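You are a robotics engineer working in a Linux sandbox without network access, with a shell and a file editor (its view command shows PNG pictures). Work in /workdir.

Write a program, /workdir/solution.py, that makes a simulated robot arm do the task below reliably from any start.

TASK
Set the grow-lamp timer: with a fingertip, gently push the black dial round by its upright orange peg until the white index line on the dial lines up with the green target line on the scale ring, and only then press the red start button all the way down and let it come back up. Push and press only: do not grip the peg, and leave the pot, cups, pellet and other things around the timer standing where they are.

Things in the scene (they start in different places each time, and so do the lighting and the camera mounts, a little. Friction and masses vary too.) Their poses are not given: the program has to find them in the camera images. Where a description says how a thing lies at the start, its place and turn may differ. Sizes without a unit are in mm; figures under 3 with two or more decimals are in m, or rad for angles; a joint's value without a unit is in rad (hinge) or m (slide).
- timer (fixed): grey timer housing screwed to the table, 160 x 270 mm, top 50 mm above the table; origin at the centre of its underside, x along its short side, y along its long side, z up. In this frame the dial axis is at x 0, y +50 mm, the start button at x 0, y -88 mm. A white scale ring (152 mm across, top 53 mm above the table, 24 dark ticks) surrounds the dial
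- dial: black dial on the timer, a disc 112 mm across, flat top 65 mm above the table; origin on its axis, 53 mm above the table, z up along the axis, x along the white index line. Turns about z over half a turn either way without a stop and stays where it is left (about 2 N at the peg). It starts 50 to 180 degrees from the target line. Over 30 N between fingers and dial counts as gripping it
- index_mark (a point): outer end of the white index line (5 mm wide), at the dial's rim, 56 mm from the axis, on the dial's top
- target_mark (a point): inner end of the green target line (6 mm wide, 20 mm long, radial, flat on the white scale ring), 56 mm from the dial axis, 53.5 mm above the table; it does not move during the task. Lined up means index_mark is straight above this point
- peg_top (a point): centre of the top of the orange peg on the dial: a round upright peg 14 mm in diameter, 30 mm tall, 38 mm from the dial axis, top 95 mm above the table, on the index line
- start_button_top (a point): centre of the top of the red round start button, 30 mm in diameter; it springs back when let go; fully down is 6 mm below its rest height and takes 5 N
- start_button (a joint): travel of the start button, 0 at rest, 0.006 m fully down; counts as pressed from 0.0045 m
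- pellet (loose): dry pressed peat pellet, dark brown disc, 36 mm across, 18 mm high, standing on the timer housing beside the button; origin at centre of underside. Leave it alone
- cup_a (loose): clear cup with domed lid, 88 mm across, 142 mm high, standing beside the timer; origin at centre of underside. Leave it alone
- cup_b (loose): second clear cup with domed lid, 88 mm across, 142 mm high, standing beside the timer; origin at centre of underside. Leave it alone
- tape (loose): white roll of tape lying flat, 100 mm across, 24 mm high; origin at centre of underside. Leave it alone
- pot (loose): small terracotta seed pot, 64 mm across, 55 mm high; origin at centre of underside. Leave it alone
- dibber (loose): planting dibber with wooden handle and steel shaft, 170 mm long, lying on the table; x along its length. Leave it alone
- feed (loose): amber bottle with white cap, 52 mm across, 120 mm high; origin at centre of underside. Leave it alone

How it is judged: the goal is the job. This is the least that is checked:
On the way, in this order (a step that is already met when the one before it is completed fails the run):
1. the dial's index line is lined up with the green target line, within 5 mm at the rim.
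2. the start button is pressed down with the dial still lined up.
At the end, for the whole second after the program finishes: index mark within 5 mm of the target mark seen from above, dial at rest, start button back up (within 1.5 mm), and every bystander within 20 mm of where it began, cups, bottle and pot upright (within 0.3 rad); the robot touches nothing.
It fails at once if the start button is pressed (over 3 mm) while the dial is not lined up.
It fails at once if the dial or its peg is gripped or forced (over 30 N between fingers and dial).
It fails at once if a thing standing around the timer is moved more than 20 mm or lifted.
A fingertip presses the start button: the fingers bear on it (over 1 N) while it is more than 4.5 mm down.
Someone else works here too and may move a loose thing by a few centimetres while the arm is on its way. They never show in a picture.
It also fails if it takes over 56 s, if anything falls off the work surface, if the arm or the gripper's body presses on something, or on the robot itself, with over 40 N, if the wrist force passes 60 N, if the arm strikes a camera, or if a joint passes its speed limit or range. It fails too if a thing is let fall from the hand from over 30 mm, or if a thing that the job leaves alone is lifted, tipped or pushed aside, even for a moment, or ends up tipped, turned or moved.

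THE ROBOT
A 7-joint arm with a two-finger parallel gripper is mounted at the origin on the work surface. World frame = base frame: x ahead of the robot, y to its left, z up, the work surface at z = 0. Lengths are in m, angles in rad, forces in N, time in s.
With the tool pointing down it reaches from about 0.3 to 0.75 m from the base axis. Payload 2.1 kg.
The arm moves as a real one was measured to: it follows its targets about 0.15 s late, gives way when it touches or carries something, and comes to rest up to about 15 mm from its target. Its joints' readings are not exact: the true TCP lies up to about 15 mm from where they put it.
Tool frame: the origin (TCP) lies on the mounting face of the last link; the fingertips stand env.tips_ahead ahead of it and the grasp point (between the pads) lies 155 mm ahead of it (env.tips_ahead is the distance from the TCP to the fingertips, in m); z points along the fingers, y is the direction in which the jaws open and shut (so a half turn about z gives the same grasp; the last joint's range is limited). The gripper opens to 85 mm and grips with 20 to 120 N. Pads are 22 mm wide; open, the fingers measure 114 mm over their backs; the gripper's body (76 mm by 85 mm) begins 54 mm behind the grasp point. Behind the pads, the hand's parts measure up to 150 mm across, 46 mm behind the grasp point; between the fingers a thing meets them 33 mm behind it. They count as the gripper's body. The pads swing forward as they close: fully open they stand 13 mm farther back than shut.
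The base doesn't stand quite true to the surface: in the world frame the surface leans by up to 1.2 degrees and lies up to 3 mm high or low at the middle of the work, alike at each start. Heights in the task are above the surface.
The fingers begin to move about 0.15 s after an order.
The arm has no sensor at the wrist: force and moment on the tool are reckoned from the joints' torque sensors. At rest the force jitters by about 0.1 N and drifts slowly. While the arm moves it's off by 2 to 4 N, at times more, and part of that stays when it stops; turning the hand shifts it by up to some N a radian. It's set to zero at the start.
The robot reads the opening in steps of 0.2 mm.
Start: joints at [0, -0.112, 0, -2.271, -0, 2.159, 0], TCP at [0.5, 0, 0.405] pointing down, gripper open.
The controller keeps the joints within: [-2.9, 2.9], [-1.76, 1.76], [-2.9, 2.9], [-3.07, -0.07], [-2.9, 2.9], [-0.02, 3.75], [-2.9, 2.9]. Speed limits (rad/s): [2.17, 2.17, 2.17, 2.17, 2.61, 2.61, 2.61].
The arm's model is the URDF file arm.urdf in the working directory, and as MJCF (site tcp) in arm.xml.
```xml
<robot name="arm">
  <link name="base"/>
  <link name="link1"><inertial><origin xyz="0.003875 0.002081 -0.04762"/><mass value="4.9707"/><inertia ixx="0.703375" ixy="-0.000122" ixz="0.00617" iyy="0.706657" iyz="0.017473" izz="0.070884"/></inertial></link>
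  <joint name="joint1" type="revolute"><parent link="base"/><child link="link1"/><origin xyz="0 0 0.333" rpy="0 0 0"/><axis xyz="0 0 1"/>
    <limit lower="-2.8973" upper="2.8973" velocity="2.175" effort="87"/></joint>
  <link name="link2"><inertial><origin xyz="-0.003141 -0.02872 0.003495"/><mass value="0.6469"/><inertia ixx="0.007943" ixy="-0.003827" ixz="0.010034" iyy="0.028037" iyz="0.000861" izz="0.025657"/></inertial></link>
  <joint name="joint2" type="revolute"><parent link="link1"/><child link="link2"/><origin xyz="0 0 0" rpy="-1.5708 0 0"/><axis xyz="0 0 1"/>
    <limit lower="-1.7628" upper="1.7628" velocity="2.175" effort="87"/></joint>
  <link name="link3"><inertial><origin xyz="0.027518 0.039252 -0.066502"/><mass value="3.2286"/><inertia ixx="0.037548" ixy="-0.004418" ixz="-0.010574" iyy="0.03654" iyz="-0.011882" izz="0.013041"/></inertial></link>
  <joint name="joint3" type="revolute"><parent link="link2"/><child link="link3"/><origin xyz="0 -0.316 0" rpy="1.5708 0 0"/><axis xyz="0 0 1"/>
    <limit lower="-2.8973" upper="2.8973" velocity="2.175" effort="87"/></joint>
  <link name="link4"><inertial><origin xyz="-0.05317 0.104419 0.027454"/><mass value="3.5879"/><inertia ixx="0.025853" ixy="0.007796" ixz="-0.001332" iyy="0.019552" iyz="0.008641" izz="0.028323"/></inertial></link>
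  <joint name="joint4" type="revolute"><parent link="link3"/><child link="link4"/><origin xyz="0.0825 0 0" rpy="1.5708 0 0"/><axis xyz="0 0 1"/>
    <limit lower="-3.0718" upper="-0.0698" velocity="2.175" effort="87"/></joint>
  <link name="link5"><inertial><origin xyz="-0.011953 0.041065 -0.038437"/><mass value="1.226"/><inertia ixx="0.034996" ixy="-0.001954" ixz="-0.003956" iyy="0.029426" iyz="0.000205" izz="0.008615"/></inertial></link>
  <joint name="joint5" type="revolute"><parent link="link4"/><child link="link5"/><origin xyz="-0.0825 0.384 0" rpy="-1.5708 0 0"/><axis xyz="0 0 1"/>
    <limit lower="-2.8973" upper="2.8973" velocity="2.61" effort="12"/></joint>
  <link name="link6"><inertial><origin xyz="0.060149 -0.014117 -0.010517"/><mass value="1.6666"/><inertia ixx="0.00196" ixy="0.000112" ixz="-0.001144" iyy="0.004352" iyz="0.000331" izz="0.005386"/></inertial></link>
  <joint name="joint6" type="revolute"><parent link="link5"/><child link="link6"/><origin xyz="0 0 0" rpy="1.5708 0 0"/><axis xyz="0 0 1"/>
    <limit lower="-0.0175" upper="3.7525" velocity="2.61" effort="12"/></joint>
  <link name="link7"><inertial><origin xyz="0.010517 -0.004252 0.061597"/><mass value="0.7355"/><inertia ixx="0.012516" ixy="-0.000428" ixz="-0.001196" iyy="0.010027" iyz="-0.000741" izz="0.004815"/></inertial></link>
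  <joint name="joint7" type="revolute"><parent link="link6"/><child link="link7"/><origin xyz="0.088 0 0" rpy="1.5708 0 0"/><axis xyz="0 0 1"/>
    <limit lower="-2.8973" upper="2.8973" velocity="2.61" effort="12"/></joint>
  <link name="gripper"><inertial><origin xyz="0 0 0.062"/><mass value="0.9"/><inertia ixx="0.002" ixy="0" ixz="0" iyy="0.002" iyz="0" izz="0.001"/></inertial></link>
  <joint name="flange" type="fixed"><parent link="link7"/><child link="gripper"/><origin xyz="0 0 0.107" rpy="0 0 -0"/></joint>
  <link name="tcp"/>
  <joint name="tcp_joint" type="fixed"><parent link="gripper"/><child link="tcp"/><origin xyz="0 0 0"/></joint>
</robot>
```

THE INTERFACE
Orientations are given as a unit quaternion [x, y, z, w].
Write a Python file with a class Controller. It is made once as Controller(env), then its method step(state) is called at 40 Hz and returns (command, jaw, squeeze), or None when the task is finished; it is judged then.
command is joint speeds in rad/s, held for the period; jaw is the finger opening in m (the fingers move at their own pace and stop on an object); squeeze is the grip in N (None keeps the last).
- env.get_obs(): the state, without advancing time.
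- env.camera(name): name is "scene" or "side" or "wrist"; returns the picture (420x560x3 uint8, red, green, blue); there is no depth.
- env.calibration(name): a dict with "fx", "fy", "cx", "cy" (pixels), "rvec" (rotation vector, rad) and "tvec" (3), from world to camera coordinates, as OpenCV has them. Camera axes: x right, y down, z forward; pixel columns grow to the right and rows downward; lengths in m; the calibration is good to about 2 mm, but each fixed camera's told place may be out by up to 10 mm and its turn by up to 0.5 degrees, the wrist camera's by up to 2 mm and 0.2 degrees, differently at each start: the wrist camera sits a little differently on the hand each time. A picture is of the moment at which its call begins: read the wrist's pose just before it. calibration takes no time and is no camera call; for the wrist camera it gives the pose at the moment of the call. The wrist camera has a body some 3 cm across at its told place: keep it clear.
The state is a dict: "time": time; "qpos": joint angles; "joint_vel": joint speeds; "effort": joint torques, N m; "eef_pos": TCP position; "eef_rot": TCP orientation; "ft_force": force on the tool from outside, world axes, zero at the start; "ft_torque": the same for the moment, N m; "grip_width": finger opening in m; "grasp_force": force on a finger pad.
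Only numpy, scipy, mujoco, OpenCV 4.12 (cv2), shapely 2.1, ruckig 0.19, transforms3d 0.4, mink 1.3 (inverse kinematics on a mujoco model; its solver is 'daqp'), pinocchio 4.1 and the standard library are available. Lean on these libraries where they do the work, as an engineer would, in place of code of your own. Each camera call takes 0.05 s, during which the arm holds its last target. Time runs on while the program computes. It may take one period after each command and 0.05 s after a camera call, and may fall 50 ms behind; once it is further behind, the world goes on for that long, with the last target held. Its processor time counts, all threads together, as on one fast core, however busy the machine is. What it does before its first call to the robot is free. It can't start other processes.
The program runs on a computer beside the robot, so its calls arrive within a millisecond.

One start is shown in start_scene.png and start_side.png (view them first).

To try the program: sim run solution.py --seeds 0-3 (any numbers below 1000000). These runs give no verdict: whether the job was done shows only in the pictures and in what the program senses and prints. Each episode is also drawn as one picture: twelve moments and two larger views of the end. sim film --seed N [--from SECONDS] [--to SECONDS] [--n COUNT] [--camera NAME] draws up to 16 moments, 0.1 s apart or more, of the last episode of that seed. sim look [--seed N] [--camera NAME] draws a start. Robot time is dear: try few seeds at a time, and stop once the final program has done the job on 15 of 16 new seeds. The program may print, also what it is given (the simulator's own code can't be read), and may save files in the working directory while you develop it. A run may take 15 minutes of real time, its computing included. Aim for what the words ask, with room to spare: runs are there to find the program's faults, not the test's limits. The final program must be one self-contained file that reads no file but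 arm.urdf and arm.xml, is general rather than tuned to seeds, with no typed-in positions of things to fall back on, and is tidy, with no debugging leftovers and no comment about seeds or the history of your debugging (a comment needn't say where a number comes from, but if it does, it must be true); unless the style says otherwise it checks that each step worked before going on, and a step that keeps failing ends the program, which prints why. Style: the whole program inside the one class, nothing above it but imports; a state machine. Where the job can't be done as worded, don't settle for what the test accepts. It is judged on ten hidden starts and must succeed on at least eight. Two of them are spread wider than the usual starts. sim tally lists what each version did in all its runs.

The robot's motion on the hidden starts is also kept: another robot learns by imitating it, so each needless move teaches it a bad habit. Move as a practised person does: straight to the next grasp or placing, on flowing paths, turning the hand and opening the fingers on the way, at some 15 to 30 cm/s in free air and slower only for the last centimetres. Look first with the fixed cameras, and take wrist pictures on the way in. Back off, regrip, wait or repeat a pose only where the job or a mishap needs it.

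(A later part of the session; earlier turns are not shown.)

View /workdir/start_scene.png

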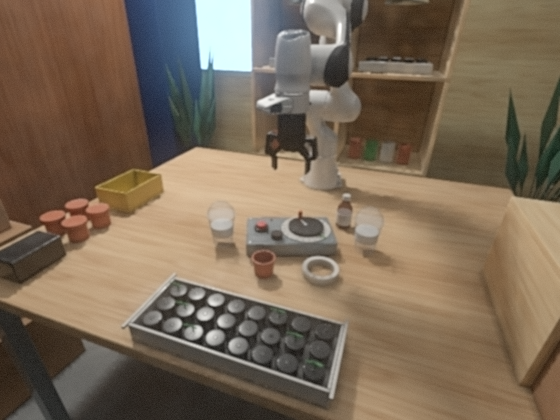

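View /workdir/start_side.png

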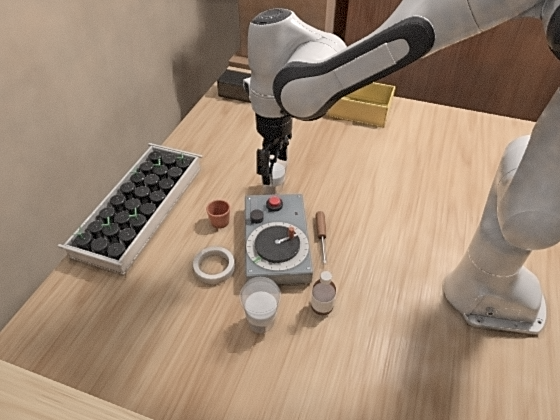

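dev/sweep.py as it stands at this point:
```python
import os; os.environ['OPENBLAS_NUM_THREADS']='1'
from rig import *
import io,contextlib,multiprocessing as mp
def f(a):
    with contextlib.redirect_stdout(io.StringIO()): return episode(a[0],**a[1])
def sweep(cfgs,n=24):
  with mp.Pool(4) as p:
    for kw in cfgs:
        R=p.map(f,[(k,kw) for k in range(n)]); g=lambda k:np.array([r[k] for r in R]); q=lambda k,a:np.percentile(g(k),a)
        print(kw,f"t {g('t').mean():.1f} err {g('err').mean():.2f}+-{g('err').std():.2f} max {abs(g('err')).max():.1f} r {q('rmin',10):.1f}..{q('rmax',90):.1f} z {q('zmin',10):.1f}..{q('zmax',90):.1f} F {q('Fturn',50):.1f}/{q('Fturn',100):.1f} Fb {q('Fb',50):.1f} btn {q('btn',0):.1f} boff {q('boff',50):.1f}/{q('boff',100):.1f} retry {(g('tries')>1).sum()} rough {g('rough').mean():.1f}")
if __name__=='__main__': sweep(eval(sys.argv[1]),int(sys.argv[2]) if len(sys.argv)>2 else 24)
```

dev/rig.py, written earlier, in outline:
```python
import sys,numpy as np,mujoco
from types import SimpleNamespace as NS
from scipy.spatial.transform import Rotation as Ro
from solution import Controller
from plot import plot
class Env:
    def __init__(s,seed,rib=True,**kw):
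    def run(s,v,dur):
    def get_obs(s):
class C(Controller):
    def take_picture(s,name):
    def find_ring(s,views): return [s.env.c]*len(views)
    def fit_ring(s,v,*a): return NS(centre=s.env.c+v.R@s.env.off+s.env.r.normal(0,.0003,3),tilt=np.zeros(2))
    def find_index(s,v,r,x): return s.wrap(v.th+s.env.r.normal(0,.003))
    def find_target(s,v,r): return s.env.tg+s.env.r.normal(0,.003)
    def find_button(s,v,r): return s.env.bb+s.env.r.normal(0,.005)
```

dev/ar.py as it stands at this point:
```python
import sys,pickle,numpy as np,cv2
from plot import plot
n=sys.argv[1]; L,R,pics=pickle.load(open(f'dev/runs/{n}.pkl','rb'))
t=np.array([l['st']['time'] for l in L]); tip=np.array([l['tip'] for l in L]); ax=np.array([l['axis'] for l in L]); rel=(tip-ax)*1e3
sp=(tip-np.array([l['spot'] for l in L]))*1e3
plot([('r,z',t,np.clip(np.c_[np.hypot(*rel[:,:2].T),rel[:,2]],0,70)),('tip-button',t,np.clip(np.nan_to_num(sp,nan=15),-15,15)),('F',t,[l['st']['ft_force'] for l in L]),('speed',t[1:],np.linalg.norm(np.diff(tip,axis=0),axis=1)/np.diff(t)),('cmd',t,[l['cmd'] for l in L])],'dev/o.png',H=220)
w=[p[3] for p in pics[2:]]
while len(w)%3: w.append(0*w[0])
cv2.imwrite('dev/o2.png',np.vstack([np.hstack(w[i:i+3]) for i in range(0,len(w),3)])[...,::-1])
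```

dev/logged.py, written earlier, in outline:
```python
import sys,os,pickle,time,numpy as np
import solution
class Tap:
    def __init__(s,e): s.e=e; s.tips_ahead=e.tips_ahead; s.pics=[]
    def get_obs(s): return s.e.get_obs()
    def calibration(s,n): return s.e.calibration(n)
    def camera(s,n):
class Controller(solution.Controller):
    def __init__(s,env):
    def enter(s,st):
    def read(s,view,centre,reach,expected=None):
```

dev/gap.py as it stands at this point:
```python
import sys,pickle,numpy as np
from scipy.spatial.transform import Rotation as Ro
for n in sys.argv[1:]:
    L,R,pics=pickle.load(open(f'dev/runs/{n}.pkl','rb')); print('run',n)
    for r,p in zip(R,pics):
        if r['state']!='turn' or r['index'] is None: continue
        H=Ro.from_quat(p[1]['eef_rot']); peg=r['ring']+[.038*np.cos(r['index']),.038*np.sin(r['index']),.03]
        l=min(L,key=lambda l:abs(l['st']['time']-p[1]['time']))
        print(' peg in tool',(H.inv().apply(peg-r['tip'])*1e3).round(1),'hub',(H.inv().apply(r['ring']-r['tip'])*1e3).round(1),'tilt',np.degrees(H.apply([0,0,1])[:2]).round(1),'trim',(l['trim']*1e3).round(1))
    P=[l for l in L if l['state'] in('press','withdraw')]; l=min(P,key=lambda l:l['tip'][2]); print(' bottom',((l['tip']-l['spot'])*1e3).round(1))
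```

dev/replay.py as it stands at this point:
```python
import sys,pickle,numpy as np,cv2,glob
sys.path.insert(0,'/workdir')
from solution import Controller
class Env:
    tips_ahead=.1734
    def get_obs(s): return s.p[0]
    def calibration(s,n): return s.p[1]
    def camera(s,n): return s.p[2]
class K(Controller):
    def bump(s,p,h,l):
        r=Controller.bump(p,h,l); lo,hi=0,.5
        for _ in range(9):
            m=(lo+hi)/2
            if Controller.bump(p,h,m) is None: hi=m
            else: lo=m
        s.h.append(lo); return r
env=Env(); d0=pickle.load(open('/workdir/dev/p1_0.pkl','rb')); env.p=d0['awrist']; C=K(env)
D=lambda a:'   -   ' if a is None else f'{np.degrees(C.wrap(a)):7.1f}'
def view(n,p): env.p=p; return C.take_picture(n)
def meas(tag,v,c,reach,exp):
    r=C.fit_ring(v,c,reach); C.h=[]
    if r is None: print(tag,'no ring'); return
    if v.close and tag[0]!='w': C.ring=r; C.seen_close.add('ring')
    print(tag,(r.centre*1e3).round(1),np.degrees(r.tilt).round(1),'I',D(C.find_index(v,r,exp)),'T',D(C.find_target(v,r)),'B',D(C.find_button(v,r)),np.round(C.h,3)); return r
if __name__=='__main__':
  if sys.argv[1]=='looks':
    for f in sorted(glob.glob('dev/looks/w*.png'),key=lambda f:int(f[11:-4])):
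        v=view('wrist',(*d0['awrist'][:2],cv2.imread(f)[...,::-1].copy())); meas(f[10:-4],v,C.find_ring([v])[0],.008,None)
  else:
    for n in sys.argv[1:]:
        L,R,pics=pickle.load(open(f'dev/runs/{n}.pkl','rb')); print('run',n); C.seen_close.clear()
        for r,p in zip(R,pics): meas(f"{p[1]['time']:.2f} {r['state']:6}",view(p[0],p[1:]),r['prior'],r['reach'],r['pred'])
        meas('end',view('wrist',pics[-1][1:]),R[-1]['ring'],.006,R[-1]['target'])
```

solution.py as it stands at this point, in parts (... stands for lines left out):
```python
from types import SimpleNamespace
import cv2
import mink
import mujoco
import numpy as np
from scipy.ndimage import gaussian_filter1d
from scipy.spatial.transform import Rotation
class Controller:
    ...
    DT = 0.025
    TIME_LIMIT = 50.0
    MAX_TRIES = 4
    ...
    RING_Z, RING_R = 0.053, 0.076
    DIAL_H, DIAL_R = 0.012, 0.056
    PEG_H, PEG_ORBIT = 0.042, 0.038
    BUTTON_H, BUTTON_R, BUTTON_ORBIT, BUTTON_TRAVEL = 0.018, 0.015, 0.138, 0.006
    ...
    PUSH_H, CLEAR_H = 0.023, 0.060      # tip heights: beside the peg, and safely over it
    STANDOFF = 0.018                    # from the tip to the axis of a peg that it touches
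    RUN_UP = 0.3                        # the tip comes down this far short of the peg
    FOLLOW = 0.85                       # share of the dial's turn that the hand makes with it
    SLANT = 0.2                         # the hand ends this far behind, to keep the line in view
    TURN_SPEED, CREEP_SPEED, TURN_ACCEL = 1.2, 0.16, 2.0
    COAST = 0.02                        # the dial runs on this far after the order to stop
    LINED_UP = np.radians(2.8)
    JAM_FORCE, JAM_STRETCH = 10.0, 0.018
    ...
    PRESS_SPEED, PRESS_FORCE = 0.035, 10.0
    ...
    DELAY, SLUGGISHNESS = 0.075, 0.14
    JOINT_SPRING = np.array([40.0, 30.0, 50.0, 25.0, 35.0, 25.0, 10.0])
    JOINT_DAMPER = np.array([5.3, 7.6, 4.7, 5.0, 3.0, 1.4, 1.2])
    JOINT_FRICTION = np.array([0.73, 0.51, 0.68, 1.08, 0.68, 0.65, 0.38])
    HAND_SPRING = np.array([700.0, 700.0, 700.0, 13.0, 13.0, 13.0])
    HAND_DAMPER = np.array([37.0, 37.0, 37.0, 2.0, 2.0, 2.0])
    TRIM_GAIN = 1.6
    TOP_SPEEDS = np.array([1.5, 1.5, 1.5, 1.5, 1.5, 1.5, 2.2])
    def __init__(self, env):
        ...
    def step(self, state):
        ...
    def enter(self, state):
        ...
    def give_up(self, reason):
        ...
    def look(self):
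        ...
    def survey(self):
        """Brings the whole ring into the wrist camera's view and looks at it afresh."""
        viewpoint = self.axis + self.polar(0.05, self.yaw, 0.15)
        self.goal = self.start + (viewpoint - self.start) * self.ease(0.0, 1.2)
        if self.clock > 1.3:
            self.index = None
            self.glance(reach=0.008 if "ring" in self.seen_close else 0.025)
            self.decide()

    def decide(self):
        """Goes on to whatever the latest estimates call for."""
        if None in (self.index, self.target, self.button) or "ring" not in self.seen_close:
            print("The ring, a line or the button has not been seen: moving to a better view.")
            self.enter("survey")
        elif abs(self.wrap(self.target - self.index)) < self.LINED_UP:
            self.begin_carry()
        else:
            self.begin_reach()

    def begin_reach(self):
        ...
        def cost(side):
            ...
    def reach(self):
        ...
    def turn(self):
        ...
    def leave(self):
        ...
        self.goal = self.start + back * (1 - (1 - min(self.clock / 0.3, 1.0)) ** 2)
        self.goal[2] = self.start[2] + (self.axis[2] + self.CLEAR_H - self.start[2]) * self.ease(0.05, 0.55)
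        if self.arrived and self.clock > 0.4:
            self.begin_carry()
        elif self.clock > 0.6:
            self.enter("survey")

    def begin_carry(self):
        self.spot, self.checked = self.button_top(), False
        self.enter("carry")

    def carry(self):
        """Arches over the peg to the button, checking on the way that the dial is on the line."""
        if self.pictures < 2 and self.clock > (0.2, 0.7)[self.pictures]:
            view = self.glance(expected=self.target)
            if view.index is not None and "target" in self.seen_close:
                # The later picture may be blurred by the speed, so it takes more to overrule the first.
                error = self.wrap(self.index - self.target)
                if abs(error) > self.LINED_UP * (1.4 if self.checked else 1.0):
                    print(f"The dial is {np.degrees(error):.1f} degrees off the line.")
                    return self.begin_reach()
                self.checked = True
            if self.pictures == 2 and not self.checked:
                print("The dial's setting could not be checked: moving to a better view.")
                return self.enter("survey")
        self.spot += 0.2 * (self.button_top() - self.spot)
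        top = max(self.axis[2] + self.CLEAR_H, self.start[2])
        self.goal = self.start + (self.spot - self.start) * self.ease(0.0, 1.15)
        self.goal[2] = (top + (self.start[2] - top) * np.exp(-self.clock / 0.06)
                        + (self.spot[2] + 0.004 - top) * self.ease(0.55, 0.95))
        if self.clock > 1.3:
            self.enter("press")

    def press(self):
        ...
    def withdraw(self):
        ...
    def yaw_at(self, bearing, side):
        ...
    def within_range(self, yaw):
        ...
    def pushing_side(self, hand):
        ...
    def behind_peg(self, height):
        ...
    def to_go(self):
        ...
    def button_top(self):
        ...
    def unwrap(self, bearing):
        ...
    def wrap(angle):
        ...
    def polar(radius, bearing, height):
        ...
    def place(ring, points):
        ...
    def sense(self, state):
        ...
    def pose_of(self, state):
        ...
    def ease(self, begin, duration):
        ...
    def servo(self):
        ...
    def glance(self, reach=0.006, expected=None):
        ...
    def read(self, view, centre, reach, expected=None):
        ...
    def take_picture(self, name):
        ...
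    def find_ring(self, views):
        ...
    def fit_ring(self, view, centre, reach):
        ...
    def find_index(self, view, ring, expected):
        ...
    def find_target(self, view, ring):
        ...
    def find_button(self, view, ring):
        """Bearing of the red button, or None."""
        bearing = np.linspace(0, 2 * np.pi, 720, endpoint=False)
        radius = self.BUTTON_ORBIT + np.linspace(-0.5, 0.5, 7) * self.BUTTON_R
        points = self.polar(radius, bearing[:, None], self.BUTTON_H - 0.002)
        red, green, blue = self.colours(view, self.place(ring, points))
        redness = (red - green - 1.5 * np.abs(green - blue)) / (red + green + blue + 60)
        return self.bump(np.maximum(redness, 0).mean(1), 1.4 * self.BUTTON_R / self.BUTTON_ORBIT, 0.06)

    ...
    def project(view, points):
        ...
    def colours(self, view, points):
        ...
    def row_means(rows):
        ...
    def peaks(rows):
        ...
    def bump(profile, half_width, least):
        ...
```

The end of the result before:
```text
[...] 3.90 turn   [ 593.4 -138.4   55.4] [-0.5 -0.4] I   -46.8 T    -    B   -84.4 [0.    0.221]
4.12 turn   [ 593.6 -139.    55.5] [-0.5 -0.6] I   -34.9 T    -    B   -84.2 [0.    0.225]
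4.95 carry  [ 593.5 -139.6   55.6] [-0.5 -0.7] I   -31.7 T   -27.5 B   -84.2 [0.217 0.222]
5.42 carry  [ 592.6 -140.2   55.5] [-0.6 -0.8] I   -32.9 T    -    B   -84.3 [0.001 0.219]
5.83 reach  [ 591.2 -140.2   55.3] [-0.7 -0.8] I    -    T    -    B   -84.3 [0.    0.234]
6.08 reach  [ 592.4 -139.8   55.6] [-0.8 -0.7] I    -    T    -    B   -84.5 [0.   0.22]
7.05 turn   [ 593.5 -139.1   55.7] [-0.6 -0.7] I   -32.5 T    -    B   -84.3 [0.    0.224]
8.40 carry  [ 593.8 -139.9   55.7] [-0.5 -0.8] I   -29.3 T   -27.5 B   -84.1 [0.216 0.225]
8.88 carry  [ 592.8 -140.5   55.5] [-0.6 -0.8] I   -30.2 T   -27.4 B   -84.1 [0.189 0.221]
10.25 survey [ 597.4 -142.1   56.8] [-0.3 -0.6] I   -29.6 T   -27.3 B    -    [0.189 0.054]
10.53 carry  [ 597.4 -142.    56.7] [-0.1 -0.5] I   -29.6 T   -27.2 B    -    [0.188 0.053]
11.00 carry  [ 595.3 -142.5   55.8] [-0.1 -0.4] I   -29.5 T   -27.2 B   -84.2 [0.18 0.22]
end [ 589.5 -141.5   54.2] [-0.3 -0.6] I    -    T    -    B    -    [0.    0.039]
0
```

```bash
cd /workdir && python - <<'E'
s=open('solution.py').read()
a="""        return self.bump(np.maximum(redness, 0).mean(1), 1.4 * self.BUTTON_R / self.BUTTON_ORBIT, 0.06)
"""
assert a in s
s=s.replace(a,"""        best = self.bump(np.maximum(redness, 0).mean(1), 1.4 * self.BUTTON_R / self.BUTTON_ORBIT, 0.07)
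        if best is None:
            return None
        # Unlike the red pot, the button has the grey housing all round it.
        around = self.polar(self.BUTTON_ORBIT, best, 0.0) + self.polar(0.034, bearing[None, ::20], 0.0)
        red, green, blue = self.colours(view, self.place(ring, around))
        warmth = (red - blue) / (red + green + blue + 60)
        return best if np.sum(warmth < 0.06) > 3 * np.sum(warmth > 0.06) else None
""")
open('solution.py','w').write(s)
E
for s in $(seq 24 59); do p=$(sim look --seed $s --camera wrist | awk '{print $2}'); mv $p dev/looks/w$s.png; done
cat > dev/fp.py <<'E'
from replay import *
def test(tag,v,r):
    C.h=[]; b=C.find_button(v,r)
    if b is None: print(tag,'no button',C.h); return
    red,green,blue=C.colours(v,C.place(r,C.polar(.138,b,0)+C.polar(.034,np.linspace(0,6.28,36)[None],0))); w=(red-blue)/(red+green+blue+60)
    u=C.project(v,C.place(r,C.polar(.138,b,.018))); m=np.zeros(v.image.shape[:2],np.uint8); cv2.circle(m,tuple(u.round().astype(int)),int(.03/np.linalg.norm(v.eye-r.centre)*v.focal[0])+2,1,-1); v.image[m>0]=np.nan
    f=C.find_button(v,r); out.append((np.nanpercentile(w,75),C.h[0],C.h[1],f is not None))
out=[]
for f in sorted(glob.glob('dev/looks/w*.png')):
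    v=view('wrist',(*d0['awrist'][:2],cv2.imread(f)[...,::-1].copy())); r=C.fit_ring(v,C.find_ring([v])[0],.008)
    if r is None: print(f,'no ring'); continue
    test(f,v,r)
for f in glob.glob('dev/runs/*.pkl'):
    L,R,pics=pickle.load(open(f,'rb'))
    for r,p in list(zip(R,pics))[:2]:
        v=view(p[0],p[1:]); g=C.fit_ring(v,r['prior'],.008)
        if g: test(f+p[0],v,g)
o=np.array(out); print(len(o),'warmth',np.sort(o[:,0])[-5:],'true bump',np.sort(o[:,1])[:5],'false bump',np.sort(o[:,2])[-5:],'false accepted',o[:,3].sum())
E
python dev/fp.py; python dev/replay.py looks | tail -36 | cut -c1-110
```

```text
dev/looks/w1.png no button [0.0302734375]
dev/looks/w37.png no button [0]
dev/looks/w49.png no button [0.0439453125]
dev/looks/w55.png no button [0]
dev/runs/4.pklside no button [0.068359375]
dev/runs/1.pklscene no button [0.0673828125]
dev/runs/5.pklside no button [0.015625]
dev/runs/3.pklscene no button [0.0634765625]
64 warmth [0.01924591 0.0201212  0.02821276 0.02838595 0.04432901] true bump [0.08398438 0.08984375 0.10351562 0.10546875 0.11132812] false bump [0.03320312 0.03320312 0.04199219 0.04296875 0.04296875] false accepted 0.0
w24 [454.9  95.9  54.8] [-0.1 -0.2] I   153.8 T    44.5 B   -93.2 [0.105 0.224]
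w25 [551.9 -21.   56.8] [-0.2 -0.3] I   122.3 T    39.0 B   -88.5 [0.143 0.117]
w26 [585.5 -25.9  58.2] [-0.2 -0.2] I  -155.1 T    18.1 B   -88.3 [0.144 0.195]
w27 [550.2  23.6  55.9] [-0.1 -0.3] I  -162.5 T   -86.8 B  -119.5 [0.121 0.194]
w28 [508.7 209.4  54.7] [-0.3 -0.4] I   137.0 T   -16.4 B   -86.3 [0.16  0.173]
w29 [550.7 -27.9  57.9] [ 0.1 -0.3] I  -168.5 T   -53.2 B   -86.3 [0.165 0.212]
w30 [523.3 -49.5  55.8] [-0.3 -0.1] I   152.5 T   -30.9 B   -95.1 [0.143 0.105]
w31 [601.2 -68.5  58.1] [-0.1 -0. ] I   150.3 T    -    B  -114.0 [0.    0.199]
w32 [464.2 105.   55.8] [-0.5 -0.3] I  -145.3 T    66.9 B   -76.7 [0.133 0.212]
w33 [558.3  86.5  55.7] [-0.1 -0. ] I  -175.7 T   -25.7 B   -90.5 [0.141 0.184]
w34 [499.7 241.2  55.9] [-0.1 -0.3] I   151.0 T    -4.7 B   -91.8 [0.181 0.187]
w35 [540.9 -60.   56.1] [-0.  -0.1] I   150.9 T     2.5 B   -68.7 [0.152 0.182]
w36 [503.7   1.4  55.1] [-0.1 -0.2] I    99.6 T    -5.3 B  -110.0 [0.104 0.166]
w37 [575.6 -35.4  55.8] [ 0.1 -0.1] I   165.3 T   -42.6 B    -    [0.146 0.   ]
w38 [530.9  90.6  56.6] [-0.4 -0.3] I   149.4 T    -3.6 B   -68.4 [0.141 0.16 ]
w39 [455.4 148.4  54.8] [-0.3 -0.4] I   133.6 T    54.5 B   -75.3 [0.173 0.184]
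w40 [582.5  37.6  55.8] [-0.1 -0.2] I   103.5 T   -64.1 B  -133.6 [0.15  0.197]
w41 [503.1 182.3  56.8] [-0.1 -0.5] I   165.1 T   102.4 B   -50.5 [0.17  0.154]
w42 [506.4  66.9  55.9] [-0.4 -0.4] I  -170.5 T    -2.9 B   -77.5 [0.141 0.141]
w43 [516.8 -88.3  57. ] [ 0.1 -0.1] I  -161.2 T     5.8 B   -78.0 [0.128 0.21 ]
w44 [ 506.2 -114.8   58. ] [ 0.1 -0.3] I  -173.7 T    28.7 B   -55.8 [0.157 0.2  ]
w45 [564.8 -19.9  56.6] [ 0.  -0.1] I   175.9 T    18.7 B   -97.1 [0.146 0.179]
w46 [515.5 -47.8  56.9] [-0.  0.] I  -175.3 T    67.5 B   -84.4 [0.141 0.156]
w47 [563.5  -7.1  55.7] [-0.  -0.4] I  -166.3 T     0.2 B  -140.7 [0.125 0.19 ]
w48 [499.2 -26.5  55.5] [ 0.1 -0.1] I  -140.0 T   -33.4 B   -96.4 [0.164 0.211]
w49 [558.5  45.3  56.9] [-0.2 -0.3] I  -130.7 T   -26.1 B    -    [0.12  0.044]
w50 [492.3  99.1  55.5] [-0.3 -0.2] I  -112.8 T    69.8 B   -46.6 [0.175 0.162]
w51 [562.3 -96.6  56. ] [-0.  -0.1] I  -154.8 T    -    B  -111.0 [0.    0.193]
w52 [531.1 -32.3  55.5] [-0.4 -0.1] I   120.0 T   -46.8 B  -134.8 [0.161 0.16 ]
w53 [474.9 126.7  54. ] [-0.3 -0.2] I  -115.7 T    94.6 B   -56.6 [0.155 0.187]
w54 [432.  143.2  53.1] [-0.2 -0.1] I   154.3 T    -9.7 B   -58.1 [0.183 0.205]
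w55 [572.3 234.   57.3] [-0.1 -0.2] I   168.7 T    56.6 B    -    [0.118 0.   ]
w56 [566.2 -43.1  56.3] [-0.1 -0.1] I   145.6 T    78.3 B   -71.2 [0.133 0.148]
w57 [508.8  87.9  57.1] [-0.1  0. ] I   118.0 T   -24.0 B  -113.4 [0.159 0.187]
w58 [551.2 169.6  55.8] [-0.2 -0.2] I  -147.8 T    -    B  -113.2 [0.001 0.184]
w59 [543.7  65.9  55.9] [-0.2 -0.2] I  -152.0 T   -59.0 B  -123.4 [0.131 0.205]
```

```bash
cd /workdir && python - <<'E'
s=open('solution.py').read()
def rep(a,b):
    global s
    assert s.count(a)==1,a
    s=s.replace(a,b)
rep('''        """Brings the whole ring into the wrist camera's view and looks at it afresh."""
        viewpoint = self.axis + self.polar(0.05, self.yaw, 0.15)
        self.goal = self.start + (viewpoint - self.start) * self.ease(0.0, 1.2)
        if self.clock > 1.3:
''','''        """Looks at the timer afresh from above, by turns from two places."""
        viewpoint = self.axis + self.polar(0.02 if self.tries["survey"] % 2 else 0.09, self.yaw, 0.2)
        self.goal = self.start + (viewpoint - self.start) * self.ease(0.0, 1.3)
        if self.clock > 1.4:
''')
rep('''self.glance(reach=0.008 if "ring" in self.seen_close else 0.025)''','''self.glance(reach=0.012 if "ring" in self.seen_close else 0.025)''')
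rep('''        if None in (self.index, self.target, self.button) or "ring" not in self.seen_close:
            print("The ring, a line or the button has not been seen: moving to a better view.")''','''        if self.index is None or self.target is None or "ring" not in self.seen_close:
            print("The ring or one of the lines has not been seen: moving to a better view.")''')
rep('''    def begin_carry(self):
''','''    def begin_carry(self):
        """Sets off for the button, provided that the wrist camera has shown where it is."""
        if "button" not in self.seen_close:
            print("The button has not been seen: moving to a better view.")
            return self.enter("survey")
''')
open('solution.py','w').write(s)
E
cat > dev/fault.py <<'E'
from sweep import *
import rig
class Over(C):   # first push stops wrongly by MISS
    def turn(s):
        s.COAST=s.MISS if s.tries['reach']==1 else Controller.COAST; super().turn()
class Jam(C):
    def turn(s):
        s.env.m.dof_frictionloss[7]=5 if (s.tries['reach']==1 and s.clock>1) else .076; super().turn()
for cls,kw in ((Over,dict(MISS=-.07)),(Over,dict(MISS=.09)),(Over,dict(MISS=.5)),(Jam,{})):
    R=[]
    for k in range(12):
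        with contextlib.redirect_stdout(io.StringIO()): R.append(episode(k,cls=cls,**kw))
    print(cls.__name__,kw); [print('  ',a,[round(float(r[a]),1) for r in R]) for a in ('err','tries','btn','Fturn','t')]
E
python dev/fault.py; sim run dev/logged.py --seeds 14-15;  sim run dev/logged.py --seeds 17
```

```text
Over {'MISS': -0.07}
   err [1.7, 0.2, -0.6, -0.9, -0.6, -1.4, 0.9, -1.5, -0.3, -0.9, -0.8, -0.8]
   tries [3.0, 2.0, 2.0, 2.0, 2.0, 2.0, 2.0, 2.0, 2.0, 2.0, 2.0, 2.0]
   btn [6.0, 6.1, 6.0, 6.0, 6.0, 6.1, 6.1, 6.0, 6.0, 6.1, 6.1, 6.0]
   Fturn [5.0, 3.8, 2.6, 3.7, 3.6, 2.9, 3.2, 3.4, 3.1, 4.5, 4.3, 2.5]
   t [15.4, 12.8, 11.8, 11.9, 12.1, 11.4, 12.6, 11.3, 13.8, 12.0, 11.7, 10.4]
Over {'MISS': 0.09}
   err [-1.8, -1.9, -2.5, -0.2, 0.3, -1.5, -1.7, -2.4, -2.3, -1.5, -1.8, -0.3]
   tries [1.0, 1.0, 1.0, 2.0, 2.0, 2.0, 1.0, 1.0, 1.0, 1.0, 1.0, 1.0]
   btn [6.0, 6.0, 6.0, 6.0, 6.0, 6.0, 6.0, 6.0, 6.0, 6.1, 6.0, 6.0]
   Fturn [5.0, 3.8, 2.6, 3.7, 3.6, 2.9, 3.2, 3.4, 3.1, 4.5, 4.3, 2.2]
   t [8.4, 7.9, 7.8, 9.6, 10.9, 9.5, 8.2, 7.5, 8.8, 8.1, 7.7, 6.7]
Over {'MISS': 0.5}
   err [0.3, 0.6, 0.9, 0.1, -0.2, -0.6, 0.4, -2.5, 0.8, 1.2, 0.4, 0.4]
   tries [2.0, 2.0, 2.0, 2.0, 2.0, 2.0, 2.0, 3.0, 2.0, 2.0, 2.0, 2.0]
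   btn [6.0, 6.0, 6.0, 6.0, 6.0, 6.0, 6.0, 6.0, 6.0, 6.1, 6.0, 6.0]
   Fturn [3.7, 4.2, 2.6, 3.9, 3.6, 3.3, 3.2, 3.4, 3.2, 4.5, 4.3, 2.7]
   t [10.7, 10.5, 10.4, 9.3, 10.5, 9.6, 10.8, 13.1, 11.2, 10.6, 10.1, 9.2]
Jam {}
   err [-0.7, 0.1, 0.0, 0.8, -0.8, -0.2, 0.9, 0.1, 0.1, 0.8, 0.6, 0.5]
   tries [2.0, 2.0, 2.0, 2.0, 2.0, 2.0, 2.0, 2.0, 2.0, 2.0, 2.0, 2.0]
   btn [6.0, 6.1, 6.0, 6.1, 6.0, 6.0, 6.0, 6.0, 6.0, 6.1, 6.0, 6.1]
   Fturn [14.1, 13.0, 19.0, 20.3, 13.6, 12.8, 14.2, 13.7, 13.7, 13.6, 13.8, 14.6]
   t [13.0, 12.9, 12.1, 11.3, 12.7, 11.8, 12.5, 12.1, 13.5, 12.4, 11.9, 11.3]
seed 14: ran (9.7 s)
  peaks (forces smoothed over 0.04 s; joint_speed as a share of its limit): {'wrist_N': 14.13, 'joint_speed': 0.39}
  printed:
    The dial is set and the start button has been pressed.
    log 6 look@0.00 reach@0.00 turn@1.50 leave@4.90 carry@5.30 press@6.72 withdraw@7.45 done@8.35
    0.00 look   [494.9 -61.2  52.2] pred    -   I    -   T   56.7 B    -  
    0.05 look   [494.8 -65.6  52.6] pred    -   I  -99.3 T   57.3 B  -66.2
    0.10 look   [498.1 -73.6  57. ] pred    -   I  -99.2 T   58.3 B  -65.7
    0.75 reach  [496.9 -73.   56.6] pred    -   I  -99.3 T   58.4 B  -65.9
    1.18 reach  [493.9 -71.1  55.4] pred    -   I  -98.5 T   58.5 B  -65.9
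    3.25 turn   [492.  -73.2  54.9] pred  -25.4 I  -22.1 T   58.5 B  -65.4
    4.15 turn   [493.6 -74.2  55.2] pred   32.1 I   32.9 T   58.5 B  -65.4
    4.47 turn   [494.2 -74.1  55.3] pred   50.8 I   50.8 T   58.5 B  -65.4
    5.53 carry  [494.7 -75.   55.6] pred   58.5 I   57.4 T   58.1 B  -63.9
    6.05 carry  [492.7 -76.1  55.1] pred   58.1 I    -   T   58.1 B  -64.0
seed 15: ran (11.07 s)
  peaks (forces smoothed over 0.04 s; joint_speed as a share of its limit): {'wrist_N': 15.37, 'joint_speed': 0.83}
  printed:
    The dial is set and the start button has been pressed.
    log 7 look@0.00 reach@0.00 turn@2.33 leave@6.28 carry@6.67 press@8.10 withdraw@8.82 done@9.72
    0.00 look   [579.4 220.2  52. ] pred    -   I  128.8 T  -64.4 B -121.7
    0.05 look   [570.6 224.5  52.2] pred    -   I  128.7 T  -65.0 B -121.7
    0.10 look   [576.7 211.6  57.5] pred    -   I  130.1 T  -65.0 B -121.6
    1.23 reach  [580.9 215.5  58. ] pred    -   I  131.7 T  -63.1 B -122.9
    1.98 reach  [585.5 218.2  58.9] pred    -   I  130.4 T  -63.1 B -122.9
    4.15 turn   [582.6 217.7  60. ] pred -150.4 I -150.1 T  -63.1 B -122.9
    5.05 turn   [581.8 215.   59.2] pred  -90.8 I  -89.8 T  -63.1 B -122.4
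    5.40 turn   [581.8 214.1  58.9] pred  -71.4 I  -71.0 T  -63.1 B -122.2
    5.70 turn   [581.8 213.8  58.9] pred  -65.8 I  -65.2 T  -63.3 B -122.1
    6.90 carry  [581.8 213.3  60.5] pred  -63.3 I  -62.7 T  -63.3 B -121.9
    7.42 carry  [579.5 210.9  61. ] pred  -63.3 I    -   T  -63.3 B -122.1
seed 14 drawn, picture: /workdir/pics/film_11_14.png
seed 15 drawn, picture: /workdir/pics/film_11_15.png
2 run
seed 17: ran (9.6 s)
  peaks (forces smoothed over 0.04 s; joint_speed as a share of its limit): {'wrist_N': 13.46, 'joint_speed': 0.44}
  printed:
    The dial is set and the start button has been pressed.
    log 8 look@0.00 reach@0.00 turn@1.60 leave@4.75 carry@5.15 press@6.58 withdraw@7.35 done@8.25
    0.00 look   [ 602.2 -127.8   52.1] pred    -   I -159.2 T  -27.8 B  -82.7
    0.05 look   [ 592.4 -135.3   53. ] pred    -   I -155.2 T  -28.0 B  -82.7
    0.10 look   [ 601.1 -134.1   59.1] pred    -   I -154.0 T  -28.0 B  -84.9
    0.80 reach  [ 600.1 -133.5   58.7] pred    -   I -153.7 T  -28.0 B  -84.9
    1.27 reach  [ 597.8 -133.6   57.1] pred    -   I    -   T  -28.0 B  -84.9
    3.10 turn   [ 593.7 -135.7   55.6] pred  -96.3 I  -93.6 T  -28.0 B  -85.3
    3.90 turn   [ 593.5 -138.5   55.4] pred  -49.3 I  -46.4 T  -28.0 B  -84.4
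    4.12 turn   [ 593.7 -139.    55.5] pred  -34.0 I  -34.0 T  -28.0 B  -84.2
    5.38 carry  [ 593.5 -140.    55.6] pred  -28.0 I  -28.8 T  -27.5 B  -84.1
    5.90 carry  [ 592.5 -141.    56.2] pred  -27.5 I  -30.5 T  -27.5 B  -84.3
seed 17 drawn, picture: /workdir/pics/film_12_17.png
1 run
```

```bash
cd /workdir && sed -i 's/(1.4 if self.checked else 1.0)/(1.7 if self.checked else 1.0)/; s/# The later picture may be blurred by the speed, so it takes more to overrule the first./# The later picture is taken at speed and from farther off: it counts for less./' solution.py && rm -f dev/verbose && python dev/ar.py 7 && cat > dev/audit.py <<'E'
import sys,os,numpy as np
sys.path.insert(0,'/workdir/dev'); sys.path.insert(0,'/workdir')
import logged
class Controller(logged.Controller):
    def enter(s,st):
        if st=='done' and not hasattr(s,'own'):
            s.own=[(r['index'],r['target']) for r in s.R if r['state']=='carry'][-2:]; s.bp=None; st='audit'
        super().enter(st)
    def turn(s):
        if os.path.exists('dev/overshoot'): s.COAST=-.07 if s.tries['reach']==1 else .02
        super().turn()
    def press(s):
        super().press(); s.bottom=s.tip.copy()
    def audit(s):
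        if s.clock<.26: return
        if s.bp is None:
            v=s.take_picture('wrist'); s.env.pics.pop(); g=np.linspace(-.03,.03,121); P=np.dstack([*np.meshgrid(g,g),np.zeros((121,121))])+[*s.bottom[:2],s.bottom[2]+.006]
            r,gr,b=s.colours(v,P); m=np.nan_to_num((r-gr-1.5*abs(gr-b))/(r+gr+b+60))>.07; s.bp=(P[m].mean(0)-s.bottom)[:2]*1e3,m.sum()*.25/707
        s.goal=s.start+(s.axis+s.polar(.06,s.yaw,.11)-s.start)*s.ease(.25,1.)
        if s.clock>1.55:
            v=s.glance(.012); d=lambda i,t:None if i is None else round(float(np.degrees(s.wrap(i-t))),1)
            print('AUDIT way',s.way,'own checks',[d(*o) for o in s.own],'overhead',d(v.index,s.target),'button-tip mm',s.bp[0].round(1),'area',round(s.bp[1],2),'depth',round((s.spot[2]-s.bottom[2])*1e3,1),'shift',round(s.finger_shift*1e3,1)); s.enter('done')
E
sim run dev/audit.py --seeds 49-53; touch dev/overshoot; sim run dev/audit.py --seeds 27; rm dev/overshoot
```

View /workdir/dev/o.png

```text
seed 49: ran (10.07 s)
  peaks (forces smoothed over 0.04 s; joint_speed as a share of its limit): {'wrist_N': 14.24, 'joint_speed': 0.63}
  printed:
    The dial is set and the start button has been pressed.
    AUDIT way 1.0 own checks [-0.7, -1.1] overhead -1.9 button-tip mm [-3.1 -1. ] area 1.04 depth 5.8 shift -0.9
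    log 11 look@0.00 reach@0.00 turn@1.27 leave@3.62 carry@4.03 press@5.45 withdraw@6.15 audit@7.05 done@8.68
    start -130.8 target  -26.0 final error   -1.9
seed 50: ran (12.62 s)
  peaks (forces smoothed over 0.04 s; joint_speed as a share of its limit): {'wrist_N': 14.23, 'joint_speed': 0.73}
  printed:
    The dial is set and the start button has been pressed.
    AUDIT way -1.0 own checks [-0.3, 2.3] overhead 1.0 button-tip mm [-4.4 -5.8] area 1.12 depth 7.3 shift -0.6
    log 12 look@0.00 reach@0.00 turn@2.38 leave@6.12 carry@6.53 press@7.95 withdraw@8.70 audit@9.60 done@11.22
    start -112.8 target   69.7 final error    1.0
seed 51: ran (11.37 s)
  peaks (forces smoothed over 0.04 s; joint_speed as a share of its limit): {'wrist_N': 16.61, 'joint_speed': 0.55}
  printed:
    The dial is set and the start button has been pressed.
    AUDIT way 1.0 own checks [-2.3, None] overhead -2.3 button-tip mm [-0.5 -1.7] area 1.14 depth 3.6 shift -0.8
    log 9 look@0.00 reach@0.00 turn@1.43 leave@5.00 carry@5.40 press@6.83 withdraw@7.45 audit@8.35 done@9.97
    start -154.9 target   -2.5 final error   -2.3
seed 52: ran (10.92 s)
  peaks (forces smoothed over 0.04 s; joint_speed as a share of its limit): {'wrist_N': 15.87, 'joint_speed': 0.41}
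  printed:
    The dial is set and the start button has been pressed.
    AUDIT way -1.0 own checks [-0.6, -0.3] overhead -0.6 button-tip mm [1.8 4.4] area 1.07 depth 3.2 shift 1.1
    log 10 look@0.00 reach@0.00 turn@1.25 leave@4.62 carry@5.03 press@6.45 withdraw@7.00 audit@7.90 done@9.53
    start  120.1 target  -46.8 final error   -0.6
seed 53: ran (11.95 s)
  peaks (forces smoothed over 0.04 s; joint_speed as a share of its limit): {'wrist_N': 14.81, 'joint_speed': 0.71}
  printed:
    The dial is set and the start button has been pressed.
    AUDIT way -1.0 own checks [-0.4, 0.1] overhead 0.2 button-tip mm [-3.2 -6. ] area 1.14 depth 5.6 shift -0.7
    log 13 look@0.00 reach@0.00 turn@2.40 leave@5.50 carry@5.90 press@7.33 withdraw@8.03 audit@8.93 done@10.55
    start -115.7 target   94.6 final error    0.2
seed 49 drawn, picture: /workdir/pics/film_17_49.png
seed 50 drawn, picture: /workdir/pics/film_17_50.png
seed 51 drawn, picture: /workdir/pics/film_17_51.png
seed 52 drawn, picture: /workdir/pics/film_17_52.png
seed 53 drawn, picture: /workdir/pics/film_17_53.png
5 run
seed 27: ran (13.75 s)
  peaks (forces smoothed over 0.04 s; joint_speed as a share of its limit): {'wrist_N': 16.27, 'joint_speed': 0.79}
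  printed:
    The dial is 5.9 degrees off the line.
    The dial is set and the start button has been pressed.
    AUDIT way -1.0 own checks [-1.0, -0.6] overhead -0.7 button-tip mm [-2.2  1.2] area 1.1 depth 4.7 shift -0.7
    log 14 look@0.00 reach@0.00 turn@1.57 leave@4.40 carry@4.80 reach@5.03 turn@6.03 leave@7.38 carry@7.78 press@9.20 withdraw@9.82 audit@10.72 done@12.35
    start -162.5 target  -86.6 final error   -0.7
seed 27 drawn, picture: /workdir/pics/film_18_27.png
1 run
```

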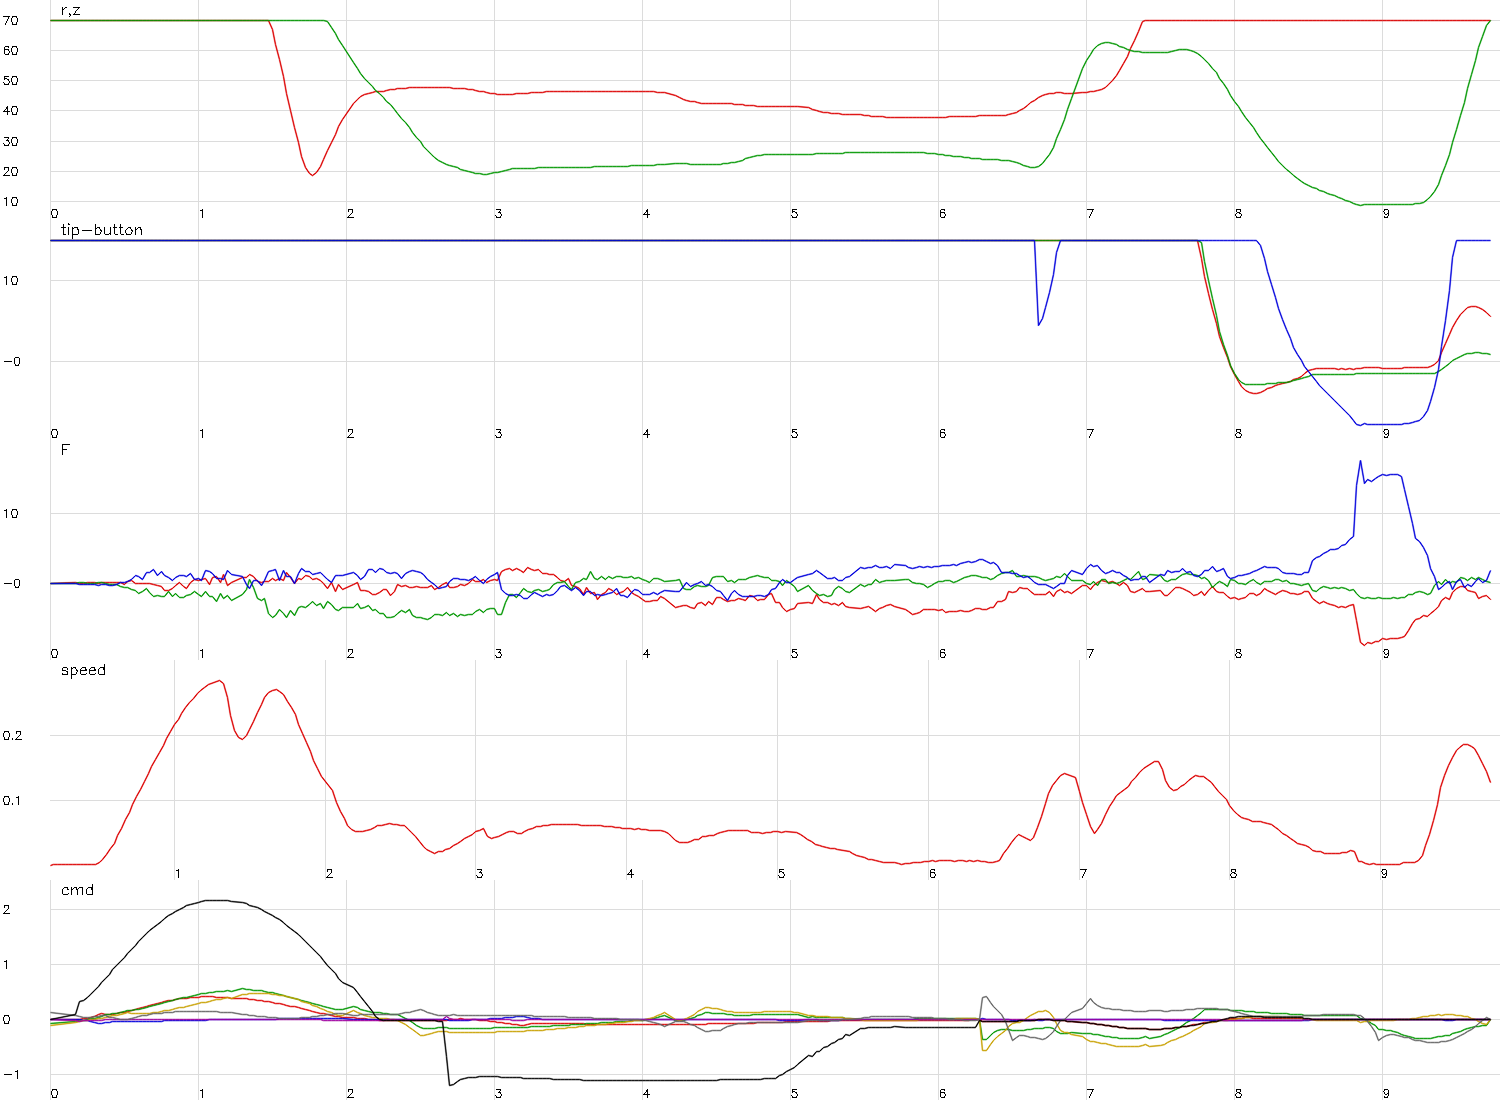

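```bash
cd /workdir && python dev/replay.py 11 9 12; python - <<'E'
import pickle,numpy as np
for n in (11,9,12):
    L,R,p=pickle.load(open(f'/workdir/dev/runs/{n}.pkl','rb')); print(n,[(round(np.degrees(r['pred']),1)) for r in R if r['state']=='turn'])
E
python dev/gap.py 11 9 12
```

```text
run 11
0.00 look   [553.5  53.1  52.8] [0.1 0.2] I  -132.1 T   -27.7 B   -73.9 [0.034 0.078]
0.05 look   [554.3  52.4  52.2] [0.9 0.4] I  -132.6 T   -28.4 B   -77.4 [0.047 0.126]
0.10 look   [558.5  45.3  56.9] [-0.2 -0.3] I  -130.8 T   -26.1 B    -    [0.12  0.044]
0.60 reach  [559.2  45.9  55.6] [-0.3 -0.5] I  -131.1 T   -26.7 B    -    [0.121 0.028]
0.95 reach  [560.5  48.5  54.8] [-0.1 -0.6] I    -    T    -    B    -    [0 0]
2.58 turn   [557.6  47.3  56. ] [-0.4 -0.8] I   -85.2 T    -    B    -    [0.003 0.   ]
3.33 turn   [557.1  44.4  55.7] [-0.3 -0.8] I   -40.4 T    -    B   -75.0 [0.    0.191]
3.52 turn   [557.3  43.9  55.7] [-0.2 -0.8] I   -29.9 T    -    B   -75.1 [0.    0.193]
4.25 carry  [557.   43.1  56.4] [-0.1 -0.7] I   -26.6 T   -25.9 B   -75.3 [0.119 0.192]
4.78 carry  [556.2  40.9  55.3] [-0.3 -0.7] I   -27.1 T    -    B   -75.4 [0.    0.183]
8.68 audit  [561.4  41.7  56.5] [ 0. -1.] I   -27.9 T   -26.0 B    -    [0.17  0.021]
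end [561.3  41.7  56.5] [ 0.2 -1.3] I   -27.7 T   -26.0 B    -    [0.169 0.02 ]
run 9
0.00 look   [546.9 -96.6  52.6] [0.4 0.2] I  -156.7 T    -4.2 B    -    [0.039 0.114]
0.05 look   [546.8 -86.3  52.4] [0.5 0.3] I  -155.4 T    -4.3 B  -113.2 [0.05  0.152]
0.10 look   [562.3 -96.6  56.1] [-0.  -0.1] I  -154.9 T    -    B  -111.0 [0.    0.193]
0.70 reach  [561.5 -95.7  55.3] [ 0.  -0.2] I  -154.7 T    -    B  -111.0 [0.    0.192]
1.07 reach  [559.8 -94.2  54. ] [ 0.  -0.1] I  -154.4 T    -    B    -    [0.   0.01]
3.12 turn   [556.3 -96.6  52.5] [-0.2 -0.1] I   -79.8 T    -    B  -110.4 [0.    0.199]
4.00 turn   [557.  -99.   52.4] [-0.4 -0.5] I   -25.4 T    -    B    -    [0.    0.012]
4.30 turn   [557.5 -99.4  52.8] [-0.5 -0.8] I   -11.4 T    -    B    -    [0.002 0.006]
5.62 carry  [ 557.6 -100.4   53.1] [-0.5 -0.9] I    -5.3 T    -3.0 B  -110.2 [0.205 0.214]
6.15 carry  [ 556.3 -100.    53.2] [-0.4 -1. ] I    -    T    -    B  -110.4 [0.    0.203]
9.97 audit  [ 562.1 -100.2   54.2] [-0.  -0.7] I    -4.8 T    -2.5 B    -    [0.212 0.   ]
end [ 562.1 -100.2   54.2] [ 0.2 -0.5] I    -4.4 T    -2.4 B    -    [0.211 0.   ]
run 12
0.00 look   [483.8 111.2  52.9] [-0.2  0.2] I    -    T    -    B   -46.5 [0.019 0.101]
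0.05 look   [484.2 108.6  52.1] [0.6 0.4] I  -114.0 T    68.5 B   -47.4 [0.082 0.177]
0.10 look   [492.3  99.1  55.4] [-0.3 -0.2] I  -112.8 T    69.7 B   -46.6 [0.175 0.16 ]
1.27 reach  [491.   98.8  55.1] [-0.4 -0.4] I  -111.8 T    -    B   -45.7 [0.    0.165]
2.02 reach  [493.6  99.2  55.9] [-0.4 -0.5] I    -    T    70.4 B   -45.9 [0.204 0.154]
4.28 turn   [493.6 104.4  57.1] [-0.2 -0.6] I   174.5 T    -    B    -    [0 0]
5.17 turn   [495.6 105.3  57. ] [-0.  -0.6] I   105.4 T    -    B    -    [0.001 0.   ]
5.60 turn   [496.2 105.2  56.9] [ 0.  -0.7] I    81.4 T    -    B    -    [0 0]
5.88 turn   [496.4 105.   56.8] [ 0.2 -0.7] I    73.8 T    -    B    -    [0 0]
6.75 carry  [496.7 104.9  58. ] [ 0.1 -0.7] I    70.2 T    -    B    -    [0 0]
7.28 carry  [496.  101.8  57. ] [-0.5 -0.4] I    71.4 T    69.0 B    -    [0.175 0.   ]
11.22 audit  [495.7 100.2  56.1] [-0.7 -0.4] I    70.7 T    69.7 B   -46.5 [0.206 0.195]
end [495.7 100.1  56. ] [-0.8 -0.4] I    70.6 T    69.7 B   -46.5 [0.209 0.196]
11 [np.float64(272.7), np.float64(315.0), np.float64(329.4)]
9 [np.float64(276.4), np.float64(331.2), np.float64(349.3)]
12 [np.float64(164.9), np.float64(102.9), np.float64(81.0), np.float64(74.1)]
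run 11
 peg in tool [16.4  1.1 -7.4] hub [ 14.  -36.8  22.6] tilt [0. 0.] trim [ 2.4 -1.4  0.9]
 peg in tool [17.5  0.6 -7.3] hub [ 11.6 -36.9  22.8] tilt [-0.1  0. ] trim [3.  0.1 0.7]
 peg in tool [17.3  0.1 -7.3] hub [  9.1 -37.   22.8] tilt [-0.1  0. ] trim [2.9 0.6 0.8]
 bottom [-0.8 -1.  -5.8]
run 9
 peg in tool [16.7  1.3 -5.4] hub [ 15.2 -36.6  24.6] tilt [-0.1  0. ] trim [ 3.  -1.3  1.8]
 peg in tool [17.8 -0.6 -5.7] hub [ 11.9 -38.1  24.3] tilt [0.1 0. ] trim [3.2 1.4 1. ]
 peg in tool [16.9 -1.  -6.1] hub [  9.3 -38.3  23.8] tilt [ 0.2 -0. ] trim [2.2 1.9 0.5]
 bottom [-2.3  0.2 -3.6]
run 12
 peg in tool [16.6  2.3 -8.9] hub [26.2 39.5 20.6] tilt [-0.8 -0.2] trim [2.6 3.6 4.7]
 peg in tool [17.6  2.  -6.2] hub [14.3 39.9 23.8] tilt [-0.4 -0.1] trim [6.  1.8 4. ]
 peg in tool [17.7  2.1 -5.8] hub [10.8 39.4 24.3] tilt [-0.1 -0. ] trim [4.9 0.2 3.4]
 peg in tool [17.7  2.3 -5.7] hub [ 9.9 39.4 24.3] tilt [-0.1 -0. ] trim [ 4.2 -0.5  3. ]
 bottom [-2.5  1.2 -7.3]
```

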